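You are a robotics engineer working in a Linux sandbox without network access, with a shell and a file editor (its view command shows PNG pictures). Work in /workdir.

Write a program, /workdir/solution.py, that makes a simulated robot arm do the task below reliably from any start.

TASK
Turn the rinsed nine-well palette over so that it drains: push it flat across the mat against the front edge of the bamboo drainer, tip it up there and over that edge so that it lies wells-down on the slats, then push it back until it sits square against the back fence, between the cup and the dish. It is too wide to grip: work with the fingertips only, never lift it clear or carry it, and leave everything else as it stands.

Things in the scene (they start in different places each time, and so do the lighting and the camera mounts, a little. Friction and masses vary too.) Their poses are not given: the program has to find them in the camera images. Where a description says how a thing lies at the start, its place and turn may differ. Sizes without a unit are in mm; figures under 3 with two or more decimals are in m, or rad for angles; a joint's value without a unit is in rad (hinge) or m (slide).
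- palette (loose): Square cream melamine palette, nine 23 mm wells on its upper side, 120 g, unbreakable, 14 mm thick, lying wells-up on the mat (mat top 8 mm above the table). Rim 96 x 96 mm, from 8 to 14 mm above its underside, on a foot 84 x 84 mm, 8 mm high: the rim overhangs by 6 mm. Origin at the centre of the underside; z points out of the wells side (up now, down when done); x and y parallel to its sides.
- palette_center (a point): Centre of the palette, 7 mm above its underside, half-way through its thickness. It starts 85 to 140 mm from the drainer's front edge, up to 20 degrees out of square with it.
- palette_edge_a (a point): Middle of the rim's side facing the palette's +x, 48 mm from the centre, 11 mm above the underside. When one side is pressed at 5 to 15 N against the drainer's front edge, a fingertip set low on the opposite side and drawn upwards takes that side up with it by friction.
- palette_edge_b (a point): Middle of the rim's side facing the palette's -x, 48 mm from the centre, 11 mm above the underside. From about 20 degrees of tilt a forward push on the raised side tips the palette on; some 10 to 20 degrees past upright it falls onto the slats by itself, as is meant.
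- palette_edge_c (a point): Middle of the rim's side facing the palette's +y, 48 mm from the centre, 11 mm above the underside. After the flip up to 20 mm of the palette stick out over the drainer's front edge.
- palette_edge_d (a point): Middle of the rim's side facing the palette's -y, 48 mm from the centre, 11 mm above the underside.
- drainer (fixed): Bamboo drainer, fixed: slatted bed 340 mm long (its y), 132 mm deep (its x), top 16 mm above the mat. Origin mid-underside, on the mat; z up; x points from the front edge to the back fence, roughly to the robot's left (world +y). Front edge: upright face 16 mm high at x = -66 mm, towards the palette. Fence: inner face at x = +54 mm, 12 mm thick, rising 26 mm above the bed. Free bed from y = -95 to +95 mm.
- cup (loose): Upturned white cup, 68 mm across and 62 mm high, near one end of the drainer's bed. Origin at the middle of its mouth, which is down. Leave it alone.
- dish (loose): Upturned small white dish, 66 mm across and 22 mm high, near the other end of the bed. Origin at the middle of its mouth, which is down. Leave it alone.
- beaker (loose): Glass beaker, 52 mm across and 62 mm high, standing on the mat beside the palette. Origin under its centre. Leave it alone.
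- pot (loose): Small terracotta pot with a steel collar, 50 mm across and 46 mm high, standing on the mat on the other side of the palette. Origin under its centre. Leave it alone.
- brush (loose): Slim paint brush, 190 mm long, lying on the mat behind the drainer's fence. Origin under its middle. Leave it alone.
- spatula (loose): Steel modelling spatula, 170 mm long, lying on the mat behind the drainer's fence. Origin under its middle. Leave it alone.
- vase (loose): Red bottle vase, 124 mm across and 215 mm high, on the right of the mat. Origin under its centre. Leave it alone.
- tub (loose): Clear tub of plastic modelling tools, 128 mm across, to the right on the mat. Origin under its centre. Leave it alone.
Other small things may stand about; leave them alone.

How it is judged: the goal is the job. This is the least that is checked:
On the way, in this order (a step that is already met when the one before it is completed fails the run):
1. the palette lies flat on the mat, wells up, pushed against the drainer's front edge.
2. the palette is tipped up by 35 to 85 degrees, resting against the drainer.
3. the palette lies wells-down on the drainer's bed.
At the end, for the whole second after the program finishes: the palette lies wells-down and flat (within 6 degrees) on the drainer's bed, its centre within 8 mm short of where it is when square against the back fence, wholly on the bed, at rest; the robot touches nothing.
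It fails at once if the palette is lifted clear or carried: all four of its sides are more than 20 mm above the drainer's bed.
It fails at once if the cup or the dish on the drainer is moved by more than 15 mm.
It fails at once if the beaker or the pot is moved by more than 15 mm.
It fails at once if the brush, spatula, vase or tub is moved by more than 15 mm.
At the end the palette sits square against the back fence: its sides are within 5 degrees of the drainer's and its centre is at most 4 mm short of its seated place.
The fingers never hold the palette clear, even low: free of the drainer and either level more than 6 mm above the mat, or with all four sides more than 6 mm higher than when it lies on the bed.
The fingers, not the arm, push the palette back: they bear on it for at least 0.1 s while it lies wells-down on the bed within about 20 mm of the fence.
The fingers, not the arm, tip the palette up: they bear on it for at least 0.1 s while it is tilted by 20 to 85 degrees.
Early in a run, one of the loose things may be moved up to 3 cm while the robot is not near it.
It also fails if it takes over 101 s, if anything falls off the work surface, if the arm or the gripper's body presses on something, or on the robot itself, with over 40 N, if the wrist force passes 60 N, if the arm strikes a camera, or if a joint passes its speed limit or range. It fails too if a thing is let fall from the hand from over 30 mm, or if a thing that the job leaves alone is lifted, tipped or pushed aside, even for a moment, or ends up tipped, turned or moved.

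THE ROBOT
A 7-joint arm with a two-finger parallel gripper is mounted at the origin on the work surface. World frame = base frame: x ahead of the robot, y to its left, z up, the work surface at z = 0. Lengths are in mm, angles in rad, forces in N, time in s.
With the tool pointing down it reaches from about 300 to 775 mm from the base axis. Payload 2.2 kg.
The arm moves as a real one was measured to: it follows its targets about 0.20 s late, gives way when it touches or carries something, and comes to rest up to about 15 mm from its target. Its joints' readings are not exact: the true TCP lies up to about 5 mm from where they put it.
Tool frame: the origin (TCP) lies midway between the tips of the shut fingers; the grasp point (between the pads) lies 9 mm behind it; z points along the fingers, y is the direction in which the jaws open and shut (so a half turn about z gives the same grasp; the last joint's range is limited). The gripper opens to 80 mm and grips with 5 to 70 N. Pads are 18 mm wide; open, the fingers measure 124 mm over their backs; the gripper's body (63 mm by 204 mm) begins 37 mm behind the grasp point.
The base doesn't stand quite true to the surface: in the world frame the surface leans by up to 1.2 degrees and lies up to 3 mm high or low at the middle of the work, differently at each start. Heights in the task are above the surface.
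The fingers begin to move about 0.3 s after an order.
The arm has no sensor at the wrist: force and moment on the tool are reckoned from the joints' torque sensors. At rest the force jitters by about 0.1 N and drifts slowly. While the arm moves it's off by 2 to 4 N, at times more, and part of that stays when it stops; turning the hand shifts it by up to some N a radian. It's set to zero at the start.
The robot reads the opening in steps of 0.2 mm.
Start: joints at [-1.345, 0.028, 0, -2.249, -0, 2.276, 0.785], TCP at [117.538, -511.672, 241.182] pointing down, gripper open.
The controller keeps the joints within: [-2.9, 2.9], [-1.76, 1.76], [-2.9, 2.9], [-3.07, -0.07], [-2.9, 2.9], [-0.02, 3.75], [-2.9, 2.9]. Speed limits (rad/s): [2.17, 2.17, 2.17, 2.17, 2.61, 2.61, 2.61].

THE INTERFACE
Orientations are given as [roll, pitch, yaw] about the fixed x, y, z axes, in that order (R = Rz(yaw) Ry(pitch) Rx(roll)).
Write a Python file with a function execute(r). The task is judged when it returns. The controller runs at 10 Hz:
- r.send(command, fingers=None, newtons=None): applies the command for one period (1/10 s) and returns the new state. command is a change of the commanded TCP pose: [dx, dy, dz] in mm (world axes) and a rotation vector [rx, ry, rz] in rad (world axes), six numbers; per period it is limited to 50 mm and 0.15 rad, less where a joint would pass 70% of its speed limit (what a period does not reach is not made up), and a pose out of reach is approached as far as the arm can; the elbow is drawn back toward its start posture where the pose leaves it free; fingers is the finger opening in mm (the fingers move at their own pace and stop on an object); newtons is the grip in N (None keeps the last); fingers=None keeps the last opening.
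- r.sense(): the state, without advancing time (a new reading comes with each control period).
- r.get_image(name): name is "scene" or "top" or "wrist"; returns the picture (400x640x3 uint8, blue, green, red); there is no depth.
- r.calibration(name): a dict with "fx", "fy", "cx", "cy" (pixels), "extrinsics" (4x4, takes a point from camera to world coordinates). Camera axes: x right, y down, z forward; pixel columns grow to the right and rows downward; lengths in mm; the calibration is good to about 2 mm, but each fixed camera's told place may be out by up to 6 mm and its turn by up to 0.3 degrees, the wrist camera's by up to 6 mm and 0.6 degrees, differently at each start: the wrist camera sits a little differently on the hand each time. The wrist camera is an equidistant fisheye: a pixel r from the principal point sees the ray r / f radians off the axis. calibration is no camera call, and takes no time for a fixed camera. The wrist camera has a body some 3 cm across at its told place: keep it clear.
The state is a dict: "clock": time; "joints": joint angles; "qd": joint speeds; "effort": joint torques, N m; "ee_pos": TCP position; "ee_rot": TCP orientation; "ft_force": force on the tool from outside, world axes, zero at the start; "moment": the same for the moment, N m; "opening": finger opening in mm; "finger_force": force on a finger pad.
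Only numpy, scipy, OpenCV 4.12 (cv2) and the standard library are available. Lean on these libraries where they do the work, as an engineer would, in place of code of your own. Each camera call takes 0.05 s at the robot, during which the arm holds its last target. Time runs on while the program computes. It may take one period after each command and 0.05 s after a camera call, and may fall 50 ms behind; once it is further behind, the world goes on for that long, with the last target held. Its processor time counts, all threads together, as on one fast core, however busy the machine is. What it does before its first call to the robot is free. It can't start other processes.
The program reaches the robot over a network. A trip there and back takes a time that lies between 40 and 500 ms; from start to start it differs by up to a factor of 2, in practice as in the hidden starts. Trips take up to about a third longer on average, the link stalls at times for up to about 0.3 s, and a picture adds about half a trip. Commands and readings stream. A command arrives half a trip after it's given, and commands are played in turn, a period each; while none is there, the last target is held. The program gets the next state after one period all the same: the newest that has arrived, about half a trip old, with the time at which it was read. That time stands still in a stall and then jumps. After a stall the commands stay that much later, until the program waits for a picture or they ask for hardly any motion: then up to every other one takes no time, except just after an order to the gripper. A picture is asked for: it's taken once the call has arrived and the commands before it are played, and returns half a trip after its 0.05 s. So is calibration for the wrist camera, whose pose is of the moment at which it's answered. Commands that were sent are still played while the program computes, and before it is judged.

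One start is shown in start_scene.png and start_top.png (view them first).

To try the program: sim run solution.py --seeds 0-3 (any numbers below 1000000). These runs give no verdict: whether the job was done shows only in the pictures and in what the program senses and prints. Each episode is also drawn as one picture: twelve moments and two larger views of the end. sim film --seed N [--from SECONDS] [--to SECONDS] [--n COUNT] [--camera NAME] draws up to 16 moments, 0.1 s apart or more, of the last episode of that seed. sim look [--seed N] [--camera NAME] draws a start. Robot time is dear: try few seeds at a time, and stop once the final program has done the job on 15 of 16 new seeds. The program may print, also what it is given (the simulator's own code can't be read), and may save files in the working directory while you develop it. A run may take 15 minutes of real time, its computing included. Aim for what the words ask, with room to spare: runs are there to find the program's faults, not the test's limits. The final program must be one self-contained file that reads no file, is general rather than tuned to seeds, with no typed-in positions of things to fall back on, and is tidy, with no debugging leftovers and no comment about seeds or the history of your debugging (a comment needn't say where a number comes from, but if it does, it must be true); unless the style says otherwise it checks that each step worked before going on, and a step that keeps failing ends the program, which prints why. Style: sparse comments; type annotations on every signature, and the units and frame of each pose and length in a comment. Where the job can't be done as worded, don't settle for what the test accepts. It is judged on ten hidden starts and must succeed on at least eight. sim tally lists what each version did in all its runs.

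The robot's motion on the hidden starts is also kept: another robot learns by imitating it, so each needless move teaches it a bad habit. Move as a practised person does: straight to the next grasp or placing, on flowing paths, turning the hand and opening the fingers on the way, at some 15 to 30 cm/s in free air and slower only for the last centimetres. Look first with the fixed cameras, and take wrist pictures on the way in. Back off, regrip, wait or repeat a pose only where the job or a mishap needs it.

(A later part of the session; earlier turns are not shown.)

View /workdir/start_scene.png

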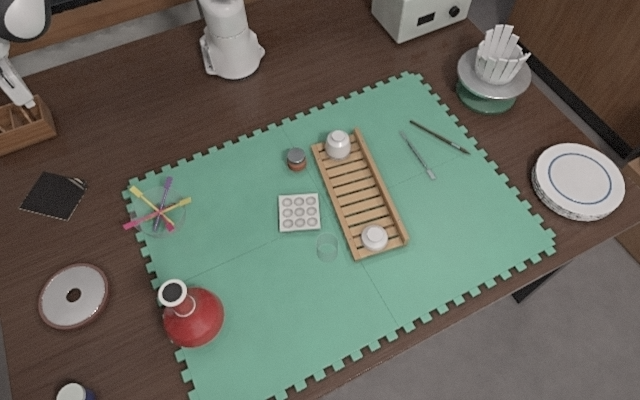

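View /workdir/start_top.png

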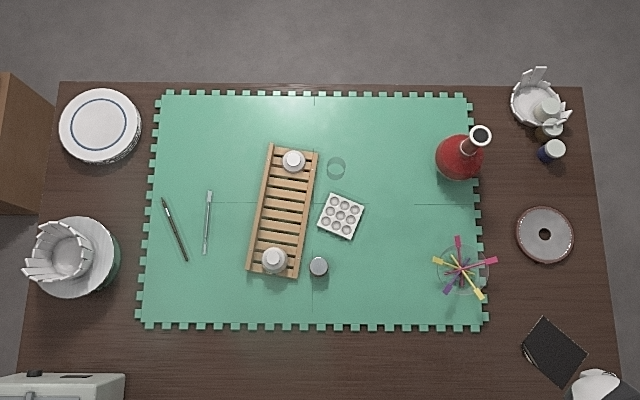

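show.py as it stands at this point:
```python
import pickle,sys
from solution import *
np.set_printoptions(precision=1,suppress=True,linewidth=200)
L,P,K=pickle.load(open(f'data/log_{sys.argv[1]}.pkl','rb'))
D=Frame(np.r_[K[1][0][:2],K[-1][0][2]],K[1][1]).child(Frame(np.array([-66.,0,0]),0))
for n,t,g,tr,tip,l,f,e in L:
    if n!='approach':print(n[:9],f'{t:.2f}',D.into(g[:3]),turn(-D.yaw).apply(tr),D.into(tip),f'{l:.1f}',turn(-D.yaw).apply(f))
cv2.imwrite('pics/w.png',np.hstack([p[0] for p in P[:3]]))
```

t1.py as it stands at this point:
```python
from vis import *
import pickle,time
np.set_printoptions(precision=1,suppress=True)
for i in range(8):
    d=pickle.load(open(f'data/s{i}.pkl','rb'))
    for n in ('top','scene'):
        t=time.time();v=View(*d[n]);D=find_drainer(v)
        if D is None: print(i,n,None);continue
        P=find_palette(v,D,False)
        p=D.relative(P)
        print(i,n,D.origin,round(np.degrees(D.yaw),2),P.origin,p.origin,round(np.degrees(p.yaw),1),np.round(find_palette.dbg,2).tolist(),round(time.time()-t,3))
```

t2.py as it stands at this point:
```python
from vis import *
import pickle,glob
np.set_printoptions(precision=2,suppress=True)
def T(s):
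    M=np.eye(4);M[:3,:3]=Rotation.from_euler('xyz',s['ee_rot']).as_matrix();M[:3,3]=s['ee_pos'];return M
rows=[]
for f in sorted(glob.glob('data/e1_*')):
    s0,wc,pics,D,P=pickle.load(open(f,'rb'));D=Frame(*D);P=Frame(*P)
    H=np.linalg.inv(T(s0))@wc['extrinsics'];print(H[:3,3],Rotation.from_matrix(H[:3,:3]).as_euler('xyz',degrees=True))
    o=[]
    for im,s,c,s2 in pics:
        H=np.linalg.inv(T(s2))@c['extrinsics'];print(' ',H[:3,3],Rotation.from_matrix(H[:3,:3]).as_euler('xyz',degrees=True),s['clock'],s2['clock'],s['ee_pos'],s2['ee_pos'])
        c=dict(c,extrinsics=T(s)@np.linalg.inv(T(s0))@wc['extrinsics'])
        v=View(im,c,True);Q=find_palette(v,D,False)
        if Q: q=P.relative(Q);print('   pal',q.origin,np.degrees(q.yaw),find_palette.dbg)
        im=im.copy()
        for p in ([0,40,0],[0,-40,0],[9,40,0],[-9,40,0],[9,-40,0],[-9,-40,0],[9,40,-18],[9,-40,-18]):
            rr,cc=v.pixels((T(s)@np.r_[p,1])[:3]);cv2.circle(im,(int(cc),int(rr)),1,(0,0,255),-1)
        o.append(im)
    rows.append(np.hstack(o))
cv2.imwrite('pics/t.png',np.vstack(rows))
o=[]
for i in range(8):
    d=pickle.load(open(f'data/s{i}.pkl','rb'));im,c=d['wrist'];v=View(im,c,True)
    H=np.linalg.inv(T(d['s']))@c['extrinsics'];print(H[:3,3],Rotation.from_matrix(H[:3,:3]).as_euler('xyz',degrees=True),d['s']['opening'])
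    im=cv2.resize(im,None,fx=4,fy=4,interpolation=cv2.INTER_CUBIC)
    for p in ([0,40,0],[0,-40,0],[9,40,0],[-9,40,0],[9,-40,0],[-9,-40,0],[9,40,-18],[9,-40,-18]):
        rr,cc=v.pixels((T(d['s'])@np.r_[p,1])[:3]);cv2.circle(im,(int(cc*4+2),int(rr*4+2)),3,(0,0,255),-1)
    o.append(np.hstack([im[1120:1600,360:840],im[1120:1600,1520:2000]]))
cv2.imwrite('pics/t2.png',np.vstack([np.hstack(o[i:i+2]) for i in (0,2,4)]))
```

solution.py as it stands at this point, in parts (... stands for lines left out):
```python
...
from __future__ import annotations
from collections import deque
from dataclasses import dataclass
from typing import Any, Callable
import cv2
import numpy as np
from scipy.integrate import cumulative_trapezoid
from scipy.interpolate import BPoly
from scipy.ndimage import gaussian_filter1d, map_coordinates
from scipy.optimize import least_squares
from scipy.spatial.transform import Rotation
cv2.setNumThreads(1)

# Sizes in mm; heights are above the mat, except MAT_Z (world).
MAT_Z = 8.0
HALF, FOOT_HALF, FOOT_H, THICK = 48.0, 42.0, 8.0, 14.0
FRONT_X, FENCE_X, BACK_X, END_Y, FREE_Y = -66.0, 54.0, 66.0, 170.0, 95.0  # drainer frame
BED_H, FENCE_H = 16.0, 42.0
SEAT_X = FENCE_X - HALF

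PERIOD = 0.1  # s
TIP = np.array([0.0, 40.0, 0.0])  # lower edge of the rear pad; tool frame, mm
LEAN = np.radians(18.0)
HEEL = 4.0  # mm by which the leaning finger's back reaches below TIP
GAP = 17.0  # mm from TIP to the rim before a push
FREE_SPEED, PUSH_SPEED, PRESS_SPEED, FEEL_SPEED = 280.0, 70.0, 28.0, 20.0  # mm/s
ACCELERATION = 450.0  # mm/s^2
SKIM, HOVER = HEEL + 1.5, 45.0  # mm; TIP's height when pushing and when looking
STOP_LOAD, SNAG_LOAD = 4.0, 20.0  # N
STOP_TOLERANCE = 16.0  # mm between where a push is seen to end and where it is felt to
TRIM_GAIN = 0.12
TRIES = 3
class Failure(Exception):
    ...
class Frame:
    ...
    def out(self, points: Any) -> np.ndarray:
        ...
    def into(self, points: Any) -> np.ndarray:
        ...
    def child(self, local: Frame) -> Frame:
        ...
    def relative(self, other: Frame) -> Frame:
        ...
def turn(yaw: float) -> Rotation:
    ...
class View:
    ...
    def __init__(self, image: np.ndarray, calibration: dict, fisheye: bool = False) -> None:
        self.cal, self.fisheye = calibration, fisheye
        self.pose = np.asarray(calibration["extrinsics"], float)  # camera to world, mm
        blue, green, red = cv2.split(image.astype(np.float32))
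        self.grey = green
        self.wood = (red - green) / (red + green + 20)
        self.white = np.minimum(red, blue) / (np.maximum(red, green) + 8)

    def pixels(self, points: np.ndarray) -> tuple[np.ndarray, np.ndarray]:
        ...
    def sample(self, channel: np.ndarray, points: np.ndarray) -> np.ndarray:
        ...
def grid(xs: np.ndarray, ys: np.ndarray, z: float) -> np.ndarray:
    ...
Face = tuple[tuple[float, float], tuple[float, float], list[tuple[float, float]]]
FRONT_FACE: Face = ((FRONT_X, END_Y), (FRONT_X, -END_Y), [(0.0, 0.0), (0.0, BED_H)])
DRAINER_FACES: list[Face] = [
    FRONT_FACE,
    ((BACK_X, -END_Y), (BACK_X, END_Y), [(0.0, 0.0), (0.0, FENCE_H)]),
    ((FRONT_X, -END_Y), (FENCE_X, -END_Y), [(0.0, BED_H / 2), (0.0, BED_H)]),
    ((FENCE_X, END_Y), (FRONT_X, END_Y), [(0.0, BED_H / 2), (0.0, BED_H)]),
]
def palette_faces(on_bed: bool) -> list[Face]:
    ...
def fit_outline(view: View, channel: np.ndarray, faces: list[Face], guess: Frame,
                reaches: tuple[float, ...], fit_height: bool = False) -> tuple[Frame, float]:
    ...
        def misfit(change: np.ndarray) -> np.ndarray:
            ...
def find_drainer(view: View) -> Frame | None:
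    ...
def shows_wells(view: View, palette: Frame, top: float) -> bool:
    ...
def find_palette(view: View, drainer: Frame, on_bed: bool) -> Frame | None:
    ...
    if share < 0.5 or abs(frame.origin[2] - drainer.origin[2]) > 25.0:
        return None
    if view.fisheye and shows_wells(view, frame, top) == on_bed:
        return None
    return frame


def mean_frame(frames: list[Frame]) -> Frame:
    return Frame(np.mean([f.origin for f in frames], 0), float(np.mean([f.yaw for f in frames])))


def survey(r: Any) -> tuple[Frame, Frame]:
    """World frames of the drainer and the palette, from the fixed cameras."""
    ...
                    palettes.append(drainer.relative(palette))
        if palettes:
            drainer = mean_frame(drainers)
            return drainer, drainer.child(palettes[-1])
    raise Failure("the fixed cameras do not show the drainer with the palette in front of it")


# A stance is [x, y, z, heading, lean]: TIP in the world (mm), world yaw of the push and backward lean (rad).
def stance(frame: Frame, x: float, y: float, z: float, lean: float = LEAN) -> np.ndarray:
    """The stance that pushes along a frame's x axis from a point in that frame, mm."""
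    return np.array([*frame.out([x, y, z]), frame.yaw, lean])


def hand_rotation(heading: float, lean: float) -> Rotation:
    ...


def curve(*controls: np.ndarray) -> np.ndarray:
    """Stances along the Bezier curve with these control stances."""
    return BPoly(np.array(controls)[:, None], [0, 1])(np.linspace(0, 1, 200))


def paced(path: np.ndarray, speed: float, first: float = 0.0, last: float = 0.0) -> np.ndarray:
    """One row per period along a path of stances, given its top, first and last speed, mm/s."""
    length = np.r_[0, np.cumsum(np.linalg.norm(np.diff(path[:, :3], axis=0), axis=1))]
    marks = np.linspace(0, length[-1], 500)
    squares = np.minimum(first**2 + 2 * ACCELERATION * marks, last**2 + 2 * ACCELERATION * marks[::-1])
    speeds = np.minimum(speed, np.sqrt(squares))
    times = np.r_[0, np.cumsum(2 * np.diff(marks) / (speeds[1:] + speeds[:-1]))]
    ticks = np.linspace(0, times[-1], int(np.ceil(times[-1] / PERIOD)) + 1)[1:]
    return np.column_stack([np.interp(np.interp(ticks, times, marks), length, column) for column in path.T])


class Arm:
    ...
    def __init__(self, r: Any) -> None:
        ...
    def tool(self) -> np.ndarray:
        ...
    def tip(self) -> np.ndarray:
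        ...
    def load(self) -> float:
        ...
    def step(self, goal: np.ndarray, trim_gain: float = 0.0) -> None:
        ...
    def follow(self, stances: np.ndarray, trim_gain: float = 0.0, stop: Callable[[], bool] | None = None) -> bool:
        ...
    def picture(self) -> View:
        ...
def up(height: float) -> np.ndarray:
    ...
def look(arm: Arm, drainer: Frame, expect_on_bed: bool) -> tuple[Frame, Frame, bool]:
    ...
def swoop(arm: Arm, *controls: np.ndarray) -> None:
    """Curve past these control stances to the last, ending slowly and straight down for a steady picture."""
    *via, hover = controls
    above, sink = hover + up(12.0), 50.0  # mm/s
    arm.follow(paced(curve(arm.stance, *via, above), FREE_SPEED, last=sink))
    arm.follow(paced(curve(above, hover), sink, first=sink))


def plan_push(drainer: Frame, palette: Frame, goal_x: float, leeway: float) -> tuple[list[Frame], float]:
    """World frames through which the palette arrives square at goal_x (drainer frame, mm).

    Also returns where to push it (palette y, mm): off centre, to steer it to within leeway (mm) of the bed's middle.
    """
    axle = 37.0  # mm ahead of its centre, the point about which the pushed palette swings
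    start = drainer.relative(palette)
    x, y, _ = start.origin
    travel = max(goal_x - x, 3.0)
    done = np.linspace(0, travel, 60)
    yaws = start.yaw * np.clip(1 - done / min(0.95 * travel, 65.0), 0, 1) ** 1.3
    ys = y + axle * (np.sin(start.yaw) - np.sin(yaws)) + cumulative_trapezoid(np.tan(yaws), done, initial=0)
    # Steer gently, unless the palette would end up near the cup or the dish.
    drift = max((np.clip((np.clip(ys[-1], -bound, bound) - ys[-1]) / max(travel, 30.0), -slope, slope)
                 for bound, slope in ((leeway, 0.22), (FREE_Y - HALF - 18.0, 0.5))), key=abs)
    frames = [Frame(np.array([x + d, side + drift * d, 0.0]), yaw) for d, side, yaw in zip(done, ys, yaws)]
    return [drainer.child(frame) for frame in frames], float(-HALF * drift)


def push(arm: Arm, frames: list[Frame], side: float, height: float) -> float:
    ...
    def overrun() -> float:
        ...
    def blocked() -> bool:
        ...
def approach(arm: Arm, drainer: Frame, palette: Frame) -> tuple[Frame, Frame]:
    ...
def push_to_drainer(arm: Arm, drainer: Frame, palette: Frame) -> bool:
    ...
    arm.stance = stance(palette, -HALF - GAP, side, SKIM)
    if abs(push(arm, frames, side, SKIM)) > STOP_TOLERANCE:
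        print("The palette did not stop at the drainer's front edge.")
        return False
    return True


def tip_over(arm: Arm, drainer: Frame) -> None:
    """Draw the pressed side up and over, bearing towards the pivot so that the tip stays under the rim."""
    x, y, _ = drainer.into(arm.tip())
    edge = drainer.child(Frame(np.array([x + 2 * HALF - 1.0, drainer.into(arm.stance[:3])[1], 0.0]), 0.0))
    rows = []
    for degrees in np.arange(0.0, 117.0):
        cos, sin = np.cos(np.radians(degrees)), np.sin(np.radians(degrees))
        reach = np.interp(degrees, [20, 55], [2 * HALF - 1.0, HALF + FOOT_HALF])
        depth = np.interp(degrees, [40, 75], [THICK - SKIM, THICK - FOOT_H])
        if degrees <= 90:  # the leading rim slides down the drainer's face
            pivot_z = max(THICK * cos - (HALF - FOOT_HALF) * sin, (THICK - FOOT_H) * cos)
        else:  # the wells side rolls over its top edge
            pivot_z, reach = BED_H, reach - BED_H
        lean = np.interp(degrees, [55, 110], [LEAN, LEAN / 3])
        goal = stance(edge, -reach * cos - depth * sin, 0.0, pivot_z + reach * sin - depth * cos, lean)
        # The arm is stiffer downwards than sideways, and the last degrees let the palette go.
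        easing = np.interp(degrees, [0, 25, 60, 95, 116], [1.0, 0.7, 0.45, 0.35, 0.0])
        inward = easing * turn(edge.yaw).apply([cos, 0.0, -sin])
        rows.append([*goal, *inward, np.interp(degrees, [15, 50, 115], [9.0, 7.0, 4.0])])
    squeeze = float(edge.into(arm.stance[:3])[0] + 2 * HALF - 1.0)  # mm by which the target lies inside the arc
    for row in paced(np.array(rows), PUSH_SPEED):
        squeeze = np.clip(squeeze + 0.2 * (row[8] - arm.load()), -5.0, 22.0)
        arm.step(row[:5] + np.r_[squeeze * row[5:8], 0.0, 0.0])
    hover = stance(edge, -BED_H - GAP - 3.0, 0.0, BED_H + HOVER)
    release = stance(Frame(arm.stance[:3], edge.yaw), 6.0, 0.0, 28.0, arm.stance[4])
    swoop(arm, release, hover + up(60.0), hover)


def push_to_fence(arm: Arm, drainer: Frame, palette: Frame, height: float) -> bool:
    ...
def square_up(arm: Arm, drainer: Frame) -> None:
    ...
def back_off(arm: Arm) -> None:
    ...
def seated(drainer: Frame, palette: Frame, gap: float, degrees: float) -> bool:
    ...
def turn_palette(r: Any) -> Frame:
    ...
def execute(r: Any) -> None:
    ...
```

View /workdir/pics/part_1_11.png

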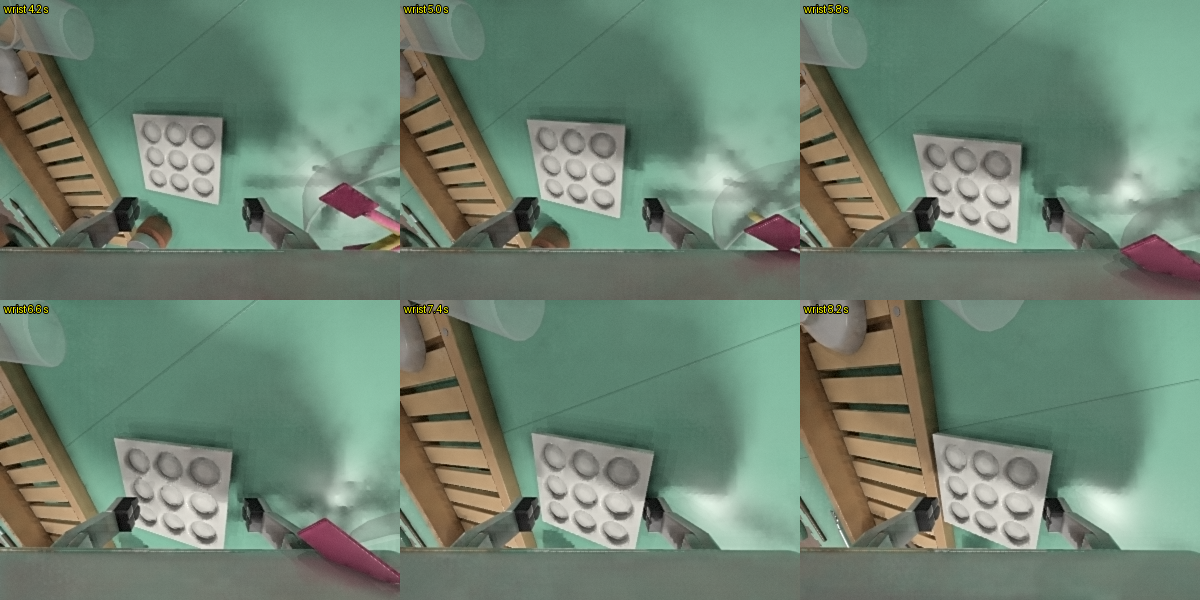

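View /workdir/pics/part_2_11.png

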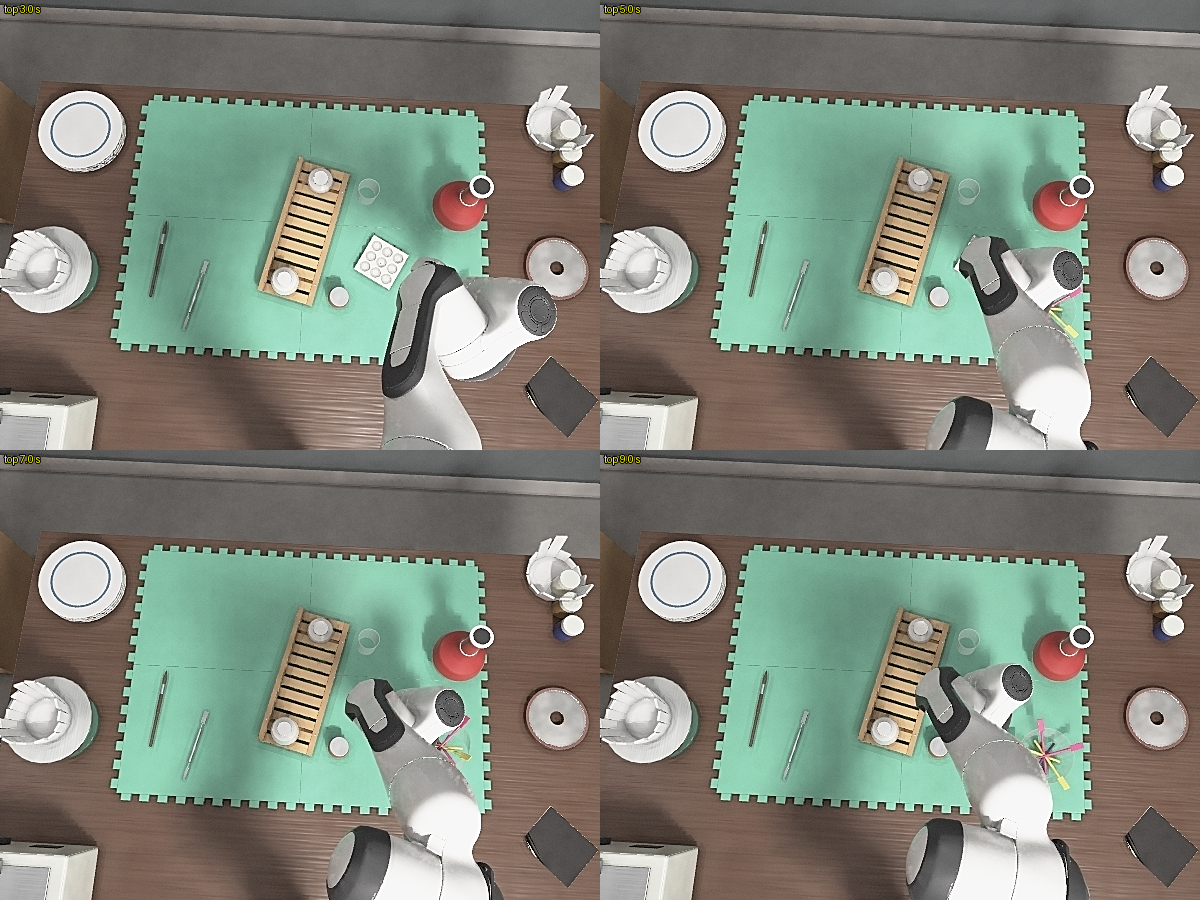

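```bash
cd /workdir; python3 - <<'E'
s=open('solution.py').read()
def rep(a,b):
    global s
    assert a in s,a
    s=s.replace(a,b)
def between(a,b,t):
    global s
    i=s.index(a);j=s.index(b,i);s=s[:i]+t+s[j:]
between("def mean_frame","# A stance is",'''def find_obstacles(view: View) -> dict[str, np.ndarray]:
    """World (x, y), mm, of the vase and the tub, which may stand close behind the hand."""
    cell = 4.0  # mm
    hue, saturation, value = cv2.split(cv2.cvtColor(view.image, cv2.COLOR_BGR2HSV))
    red = ((hue < 5) | (hue > 174)) & (saturation > 125) & (value > 45)
    tools = (((hue > 125) & (hue < 172)) | ((hue > 22) & (hue < 38))) & (saturation > 70) & (value > 70)
    found = {}
    for name, mask, height, least in (("vase", red, 60.0, 0.4), ("tub", tools, 35.0, 0.05)):
        plane = grid(np.arange(250, 850, cell), np.arange(-500, -100, cell), MAT_Z + height)  # world, mm
        density = cv2.GaussianBlur(np.nan_to_num(view.sample(mask.astype(np.float32), plane)), (0, 0), 28.0 / cell)
        _, peak, _, (col, row) = cv2.minMaxLoc(density)
        if peak > least:
            found[name] = plane[row, col, :2]
    return found


def survey(r: Any) -> tuple[Frame, Frame, dict[str, np.ndarray]]:
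    """World frames of the drainer and the palette, and the obstacles, from the fixed cameras."""
    for _ in range(TRIES):
        drainers, palettes, obstacles = [], [], {}
        for name in ("scene", "top"):  # the sharper one comes last and prevails
            view = View(r.get_image(name), r.calibration(name))
            obstacles.update(find_obstacles(view))
            if drainer := find_drainer(view):
                drainers.append(drainer)
                if palette := find_palette(view, drainer, on_bed=False):
                    palettes.append(drainer.relative(palette))
        if palettes:
            drainer = Frame(np.mean([d.origin for d in drainers], 0), float(np.mean([d.yaw for d in drainers])))
            return drainer, drainer.child(palettes[-1]), obstacles
    raise Failure("the fixed cameras do not show the drainer with the palette in front of it")


''')
rep("self.cal, self.fisheye = calibration, fisheye","self.image, self.cal, self.fisheye = image, calibration, fisheye")
rep('''last: float = 0.0) -> np.ndarray:
    """One row per period along a path of stances, given its top, first and last speed, mm/s."""
    length = np.r_[0, np.cumsum(np.linalg.norm(np.diff(path[:, :3], axis=0), axis=1))]
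''','''last: float = 0.0, swing: float = 1.0) -> np.ndarray:
    """One row per period along a path of stances: top, first and last speed in mm/s, top turning rate in rad/s."""
    steps = np.diff(path, axis=0)
    steps = np.maximum(np.linalg.norm(steps[:, :3], axis=1), np.abs(steps[:, 3]) * speed / swing)
    length = np.r_[0, np.cumsum(steps)]
''')
between("def plan_push","def tip_over",'''def crowding(stances: np.ndarray, obstacles: dict[str, np.ndarray]) -> float:
    """By how much, mm, the hand at its closest falls short of a comfortable distance from the obstacles."""
    worst = 0.0
    for name, centre in obstacles.items():
        parts = BODY_DISCS + [CAMERA_DISC] if name == "vase" else BODY_DISCS  # the camera passes above the tub
        for x, y, radius in parts:
            spots = stances[:, :3] + Rotation.from_euler("z", stances[:, 3:4]).apply([x, y, 0.0])
            gap = np.linalg.norm(spots[:, :2] - centre, axis=1).min() - radius - OBSTACLE_RADIUS
            worst = max(worst, 28.0 - gap)
    return worst


def plan_push(drainer: Frame, palette: Frame, goal_x: float, leeway: float, height: float,
              swivel: float = 0.0) -> np.ndarray:
    """Stances, from just behind the palette, that bring it square to goal_x (drainer frame, mm).

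    TIP runs at a height (mm) above the mat and steers the palette to within leeway (mm) of the bed's middle.
    The hand starts turned by swivel (rad) from the line of the push and straightens on the way.
    """
    axle = 37.0  # mm ahead of its centre, the point about which the pushed palette swings
    start = drainer.relative(palette)
    x, y, _ = start.origin
    travel = max(goal_x - x, 3.0)
    done = np.linspace(0, travel, 30)
    yaws = start.yaw * np.clip(1 - done / min(0.95 * travel, 65.0), 0, 1) ** 1.3
    ys = y + axle * (np.sin(start.yaw) - np.sin(yaws)) + cumulative_trapezoid(np.tan(yaws), done, initial=0)
    # Steer gently, unless the palette would end up near the cup or the dish.
    drift = max((np.clip((np.clip(ys[-1], -bound, bound) - ys[-1]) / max(travel, 30.0), -slope, slope)
                 for bound, slope in ((leeway, 0.22), (FREE_Y - HALF - 18.0, 0.5))), key=abs)
    centres = np.column_stack([x + done, ys + drift * done, np.full_like(done, height)])
    contacts = centres + Rotation.from_euler("z", yaws[:, None]).apply([-HALF, -HALF * drift, 0.0])
    headings = yaws + swivel * (1 - done / travel)
    # A swivelled pad touches with its corner.
    tips = contacts + Rotation.from_euler("z", headings[:, None]).apply([0.0, PAD_CORNER * np.sign(swivel), 0.0])
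    path = np.column_stack([drainer.out(tips), drainer.yaw + headings, np.full_like(done, LEAN)])
    return np.vstack([path[0] - np.r_[turn(palette.yaw).apply([GAP, 0.0, 0.0]), 0.0, 0.0], path])


def plan_mat_push(drainer: Frame, palette: Frame, obstacles: dict[str, np.ndarray]) -> np.ndarray:
    """Stances for the push to the front edge, with the hand swivelled only as far as the obstacles demand."""
    plans = {degrees: plan_push(drainer, palette, FRONT_X - HALF, 12.0, SKIM, np.radians(degrees))
             for degrees in range(-70, 71, 10)}
    return plans[min(plans, key=lambda degrees: crowding(plans[degrees], obstacles) + 0.15 * abs(degrees))]


def push(arm: Arm, path: np.ndarray) -> float:
    """Push along a path of stances and on, up to a stop; returns how far past the path's end that was, mm."""
    end = Frame(path[-1, :3], path[-1, 3])
    # Pressing makes the soft arm bear down too, so the target rises a little beyond the end.
    beyond = np.array([path[-1], stance(end, 45.0, 0.0, 4.0)])
    stances = np.vstack([paced(path, PUSH_SPEED, FEEL_SPEED, PRESS_SPEED, swing=0.5),
                         paced(beyond, PRESS_SPEED, PRESS_SPEED)])
    loads: deque[float] = deque([0.0], maxlen=2)

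    def overrun() -> float:
        return float(end.into(arm.tip())[0])

    def blocked() -> bool:
        loads.append(arm.load())
        return min(loads) > (STOP_LOAD if overrun() > -STOP_TOLERANCE else SNAG_LOAD)

    return overrun() if arm.follow(stances, TRIM_GAIN, blocked) else np.inf


def approach(arm: Arm, drainer: Frame, palette: Frame, obstacles: dict[str, np.ndarray]) -> tuple[Frame, Frame]:
    """Swing in over the tub and round the vase to hover behind the palette; returns both world frames from there."""
    hover = plan_mat_push(drainer, palette, obstacles)[0] + up(HOVER - SKIM)
    ahead = np.r_[turn(drainer.yaw).apply([1.0, 0.0, 0.0]), 0.0, 0.0]
    routes = {bow: (hover + up(190.0) + bow * ahead, hover + up(110.0) + bow / 2 * ahead, hover)
              for bow in (0.0, 60.0, 120.0, 200.0)}  # mm
    tall = {name: centre for name, centre in obstacles.items() if name == "vase"}
    swoop(arm, *routes[min(routes, key=lambda bow: crowding(curve(arm.stance, *routes[bow]), tall) + 0.02 * bow)])
    _, close, _ = look(arm, drainer, expect_on_bed=False)
    shift = drainer.into(close.origin) - drainer.into(palette.origin)
    if np.linalg.norm(shift) < 12.0:  # the cameras disagree, rather than the palette having moved
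        drainer = drainer.child(Frame(shift * [0.5, 1.0, 0.0], 0.0))
    return drainer, close


def push_to_drainer(arm: Arm, drainer: Frame, palette: Frame, obstacles: dict[str, np.ndarray]) -> bool:
    """Feel for the mat behind the palette, which sets the drainer frame's height, and push to the front edge."""
    path = plan_mat_push(drainer, palette, obstacles)
    low = path[0] + up(4.5)
    descent = np.vstack([paced(curve(arm.stance, low + up(25.0), low + up(15.0), low), FREE_SPEED, last=FEEL_SPEED),
                         paced(curve(low, low + up(-30.0)), FEEL_SPEED, FEEL_SPEED)])
    touched = arm.follow(descent, TRIM_GAIN, lambda: arm.load() > 0.5)
    mat_z = arm.tip()[2] - HEEL
    if not touched or abs(mat_z - MAT_Z) > 12.0:
        print("The fingertip did not find the mat behind the palette.")
        return False
    drainer.origin[2] = mat_z
    path[:, 2] = mat_z + SKIM
    if abs(push(arm, path)) > STOP_TOLERANCE:
        print("The palette did not stop at the drainer's front edge.")
        return False
    return True


''')
rep("FREE_SPEED, PUSH_SPEED, PRESS","""PAD_CORNER = 7.0  # mm from TIP along the pad's edge
# The rear of the gripper's body and the camera seen from above: (ahead of TIP, left of TIP, radius), mm.
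BODY_DISCS = [(0.0, 0.0, 32.0), (-32.0, 0.0, 32.0), (-64.0, 0.0, 32.0)]
CAMERA_DISC = (10.0, -76.0, 20.0)
FREE_SPEED, PUSH_SPEED, PRESS""")
rep("SEAT_X = FENCE_X - HALF\n","SEAT_X = FENCE_X - HALF\nOBSTACLE_RADIUS = 64.0\n")
rep("    x, y, _ = drainer.into(arm.tip())\n    edge = drainer.child(Frame(np.array([x + 2 * HALF - 1.0, drainer.into(arm.stance[:3])[1], 0.0]), 0.0))\n    rows = []\n",
"    span = 2 * HALF - 1.0  # mm from TIP to the drainer's face\n    x, y = drainer.into(arm.tip())[0], drainer.into(arm.stance[:3])[1]\n    edge = drainer.child(Frame(np.array([x + span, y, 0.0]), 0.0))\n    rows = []  # stance, world direction of the squeeze, wanted load (N)\n")
rep("[2 * HALF - 1.0, HALF","[span, HALF");rep("[0] + 2 * HALF - 1.0)","[0] + span)")
rep('''under the rim."""''','''under the rim.

    The highest point of the arc gives the drainer frame's height more exactly than the distant mat did.
    """''')
rep('''    for row in paced(np.array(rows), PUSH_SPEED):
''','''    heights = []  # of TIP while it bears on the palette; world, mm

    def note_height() -> bool:
        if arm.load() > 0.8:
            heights.append(arm.tip()[2])
        return False

    for row in paced(np.array(rows), PUSH_SPEED):
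''')
open('solution.py','w').write(s)
E
cat > t5.py <<'E'
import pickle,time
from solution import *
for i in range(8):
    d=pickle.load(open(f'data/s{i}.pkl','rb'))
    print(i,[find_obstacles(View(*d[n])) for n in('top','scene')])
v=View(*d['top']);t=time.time();o=find_obstacles(v);t1=time.time();D=find_drainer(v);P=find_palette(v,D,False);t2=time.time();plan_mat_push(D,P,o);print(t1-t,time.time()-t2)
E
python3 t5.py; for n in 624_147 635_149 614_249 636_193; do python3 show.py $n | grep -B3 -A3 -m100 tip_over | tail -7; echo; done
```

```text
0 [{'vase': array([ 634., -328.]), 'tub': array([ 438., -416.])}, {'tub': array([ 410., -420.])}]
1 [{'vase': array([ 662., -332.]), 'tub': array([ 482., -272.])}, {'vase': array([ 690., -344.])}]
2 [{'vase': array([ 642., -376.]), 'tub': array([ 490., -380.])}, {'vase': array([ 654., -376.]), 'tub': array([ 382., -352.])}]
3 [{'vase': array([ 666., -372.]), 'tub': array([ 422., -364.])}, {'vase': array([ 686., -380.])}]
4 [{'vase': array([ 642., -364.]), 'tub': array([ 410., -396.])}, {'vase': array([ 658., -372.])}]
5 [{'vase': array([ 590., -320.]), 'tub': array([ 454., -416.])}, {'vase': array([ 614., -328.]), 'tub': array([ 366., -400.])}]
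6 [{'tub': array([ 402., -340.])}, {'vase': array([ 658., -336.]), 'tub': array([ 378., -332.])}]
7 [{'vase': array([ 686., -336.]), 'tub': array([ 362., -408.])}, {'vase': array([ 694., -348.]), 'tub': array([ 330., -404.])}]
0.0029878616333007812 0.0049285888671875
tip_over 11.68 [ 15.2 -18.   86.2] [-2.5  0.7 -1.7] [-25.2 -24.5  88. ] 10.6 [-5.   5.4  7.8]
tip_over 11.80 [ 22.1 -18.   86.2] [-2.5  0.7 -1.7] [-15.2 -23.9  90.4] 10.2 [-3.8  5.1  8.2]
tip_over 11.87 [ 28.1 -18.   85.5] [-2.5  0.7 -1.7] [ -9.1 -23.2  91.3] 9.9 [-2.7  4.1  7.6]
tip_over 12.00 [ 30.2 -18.   85.1] [-2.5  0.7 -1.7] [  1.8 -21.5  92. ] 7.5 [-1.9  0.1  5.5]
swoop 12.09 [ 30.5 -18.   87. ] [-2.5  0.7 -1.7] [  8.7 -20.7  92.2] 3.8 [-1.4 -1.5  1.8]
swoop 12.17 [ 30.  -18.   92.7] [-2.5  0.7 -1.7] [ 14.6 -19.3  91.7] 1.6 [-0.8 -0.8 -0.3]
swoop 12.30 [ 24.7 -18.  100.5] [-2.5  0.7 -1.7] [ 25.7 -16.   88.5] 0.8 [-0.3  0.7 -0.9]

tip_over 11.45 [ 13.2 -26.2  87.2] [-1.6 -5.3 -2.9] [-21.3 -34.9  94.1] 11.7 [-6.9  2.2 12.1]
tip_over 11.54 [ 20.  -26.2  86.8] [-1.6 -5.3 -2.9] [-13.5 -33.7  95.8] 10.4 [-6.1  1.9 10.9]
tip_over 11.65 [ 25.9 -26.2  85.7] [-1.6 -5.3 -2.9] [ -4.5 -31.3  96.9] 7.8 [-4.3  2.   8.7]
tip_over 11.75 [ 27.9 -26.2  85.1] [-1.6 -5.3 -2.9] [  4.1 -28.2  96.7] 6.3 [-4.7  4.   6.1]
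swoop 11.85 [ 28.2 -26.2  87. ] [-1.6 -5.3 -2.9] [ 13.  -26.   95.6] 4.8 [-2.7  2.5  5. ]
swoop 11.93 [ 27.7 -26.2  92.7] [-1.6 -5.3 -2.9] [ 20.7 -24.8  93.8] 3.6 [-1.9  1.   3.2]
swoop 12.05 [ 22.4 -26.2 100.5] [-1.6 -5.3 -2.9] [ 29.2 -23.8  90.3] 3.6 [-0.5  1.2  3.4]

tip_over 12.47 [-33.5 -10.8  80.7] [3.3 8.2 2.4] [23.5 -3.8 87.3] 0.0 [ 5.4 -1.8  0.4]
tip_over 12.58 [-35.1 -10.8  69.8] [3.3 8.2 2.4] [12.7 -6.4 95.7] 0.0 [ 7.1 -2.1  0.5]
tip_over 12.68 [-35.5 -10.8  63.2] [3.3 8.2 2.4] [ -4.6  -8.5 100.5] 0.0 [ 4.6 -1.7  2.3]
tip_over 12.78 [-35.5 -10.8  61. ] [3.3 8.2 2.4] [-26.   -8.6  97.8] 0.0 [ 2.9 -1.2  0.6]
push_to_f 13.23 [-35.6 -10.3  59. ] [3.7 6.9 2.4] [-36.6   1.   62.1] 0.0 [ 3.6 -1.1  0.4]
push_to_f 13.34 [-35.8  -9.   53. ] [3.9 5.4 2.4] [-35.6   0.9  61.9] 0.0 [ 3.7 -2.1  1.1]
push_to_f 13.44 [-36.   -7.   42.9] [3.9 4.1 2.1] [-35.6   0.8  62. ] 0.0 [ 3.4 -1.9  1. ]

tip_over 17.24 [ 7.  34.1 86.2] [ 3.   1.2 -0.5] [-19.3  30.5  90.6] 4.9 [-2.4 -2.2  5.4]
tip_over 17.35 [13.8 34.1 86.1] [ 3.   1.2 -0.5] [-11.4  32.4  92.4] 4.4 [-2.  -1.7  4.3]
tip_over 17.45 [19.9 34.1 85.5] [ 3.   1.2 -0.5] [-5.1 33.6 93.4] 3.9 [-3.  -3.   2.7]
tip_over 17.56 [22.  34.1 85.1] [ 3.   1.2 -0.5] [ 1.8 34.7 93.7] 3.3 [-2.1 -1.   2.7]
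swoop 17.65 [22.3 34.1 87. ] [ 3.   1.2 -0.5] [ 8.1 35.8 93.4] 2.6 [-1.6 -1.9  3. ]
swoop 17.75 [21.8 34.1 92.7] [ 3.   1.2 -0.5] [15.8 37.5 92.1] 0.0 [-2.  -0.6 -0.3]
swoop 17.84 [ 16.4  34.1 100.5] [ 3.   1.2 -0.5] [21.9 40.3 88.5] 0.0 [ 0.1 -0.6 -0.7]
```

```bash
cd /workdir; python3 - <<'E'
s=open('solution.py').read()
def between(a,b,t):
    global s
    i=s.index(a);j=s.index(b,i);s=s[:i]+t+s[j:]
between("    heights = []","    hover = stance(edge",'''    rises = []  # mm by which TIP runs above its expected arc
    for row in paced(np.array(rows), PUSH_SPEED):
        squeeze = np.clip(squeeze + 0.2 * (row[8] - arm.load()), -5.0, 22.0)
        arm.step(row[:5] + np.r_[squeeze * row[5:8], 0.0, 0.0])
        x, _, z = edge.into(arm.tip())
        if x > -35.0 and arm.load() > 0.8:
            rises.append(z - np.sqrt(APEX_Z**2 - (x - APEX_X) ** 2))
    if rises:
        drainer.origin[2] += np.clip(np.median(rises), -7.0, 7.0)
''')
s=s.replace("PAD_CORNER = ","APEX_X, APEX_Z = 3.0, 92.0  # top of TIP's arc over the upright palette; mm past the front edge, above the mat\nPAD_CORNER = ")
s=s.replace("The highest point of the arc gives","The top of the arc sets")
between("    hue, saturation, value =","def survey",'''    hue, saturation, value = cv2.split(cv2.cvtColor(view.image, cv2.COLOR_BGR2HSV))
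    red = ((hue < 6) | (hue > 172)) & (saturation > 95) & (value > 40)
    tools = (((hue > 120) & (hue < 174)) | ((hue > 22) & (hue < 42))) & (saturation > 45) & (value > 60)
    found = {}
    for name, mask, height in (("vase", red, 60.0), ("tub", tools, 65.0)):
        plane = grid(np.arange(200, 850, cell), np.arange(-560, -100, cell), MAT_Z + height)  # world, mm
        blobs = (view.sample(mask.astype(np.float32), plane) > 0.4).astype(np.uint8)
        if name == "vase":
            blobs = cv2.morphologyEx(blobs, cv2.MORPH_CLOSE, np.ones((3, 3), np.uint8))
            blobs = cv2.morphologyEx(blobs, cv2.MORPH_OPEN, np.ones((7, 7), np.uint8))
        else:
            blobs = cv2.morphologyEx(cv2.medianBlur(blobs, 3), cv2.MORPH_DILATE, np.ones((7, 7), np.uint8))
        contours = cv2.findContours(blobs, cv2.RETR_EXTERNAL, cv2.CHAIN_APPROX_SIMPLE)[0]
        if contours:
            (col, row), radius = cv2.minEnclosingCircle(max(contours, key=cv2.contourArea))
            if radius * cell > 0.7 * OBSTACLE_RADIUS:
                found[name] = plane[0, 0, :2] + cell * np.array([row, col])
    return found


''')
open('solution.py','w').write(s)
E
cat > t5.py <<'E'
import pickle,time
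from solution import *
np.set_printoptions(precision=0,suppress=True)
def draw(im,c,t):
    v=View(im,c);o=find_obstacles(v);im=im.copy()
    for n,p in o.items():
        for a in np.arange(0,6.28,.15):
            r,cc=v.pixels(np.r_[p+64*np.array([np.cos(a),np.sin(a)]),62]);im[int(np.clip(r,0,398)):int(np.clip(r,0,398))+2,int(cc):int(cc)+2]=(255,0,0)
    return (im[100:340,380:540] if t=='top' else im[130:370,90:250]),o
O=[]
for i in range(8):
    d=pickle.load(open(f'data/s{i}.pkl','rb'));q=[draw(*d[n],n) for n in('top','scene')];O+=[a for a,b in q];print(i,[b for a,b in q])
c=pickle.load(open('data/s0.pkl','rb'))['top'][1]
for s in range(11,55):O.append(draw(cv2.imread(f'looks/{s}.png'),c,'top')[0])
cv2.imwrite('pics/t.png',np.vstack([np.hstack(O[i:i+12]) for i in range(0,60,12)]))
E
python3 t5.py
```

View /workdir/pics/t.png

```text
0 [{'vase': array([ 642., -334.]), 'tub': array([ 421., -353.])}, {'vase': array([ 630., -335.]), 'tub': array([ 416., -318.])}]
1 [{'vase': array([ 664., -338.]), 'tub': array([ 475., -313.])}, {'vase': array([ 675., -343.]), 'tub': array([ 448., -350.])}]
2 [{'vase': array([ 654., -376.]), 'tub': array([ 454., -316.])}, {'vase': array([ 645., -373.]), 'tub': array([ 422., -338.])}]
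3 [{'vase': array([ 678., -377.]), 'tub': array([ 469., -327.])}, {'vase': array([ 675., -373.]), 'tub': array([ 446., -306.])}]
4 [{'vase': array([ 646., -370.]), 'tub': array([ 458., -358.])}, {'vase': array([ 642., -369.]), 'tub': array([ 416., -378.])}]
5 [{'vase': array([ 597., -323.]), 'tub': array([ 435., -360.])}, {'vase': array([ 601., -329.]), 'tub': array([ 420., -348.])}]
6 [{'vase': array([ 644., -341.]), 'tub': array([ 438., -288.])}, {'vase': array([ 644., -337.]), 'tub': array([ 418., -322.])}]
7 [{'vase': array([ 692., -345.]), 'tub': array([ 409., -374.])}, {'vase': array([ 688., -342.]), 'tub': array([ 390., -354.])}]
```

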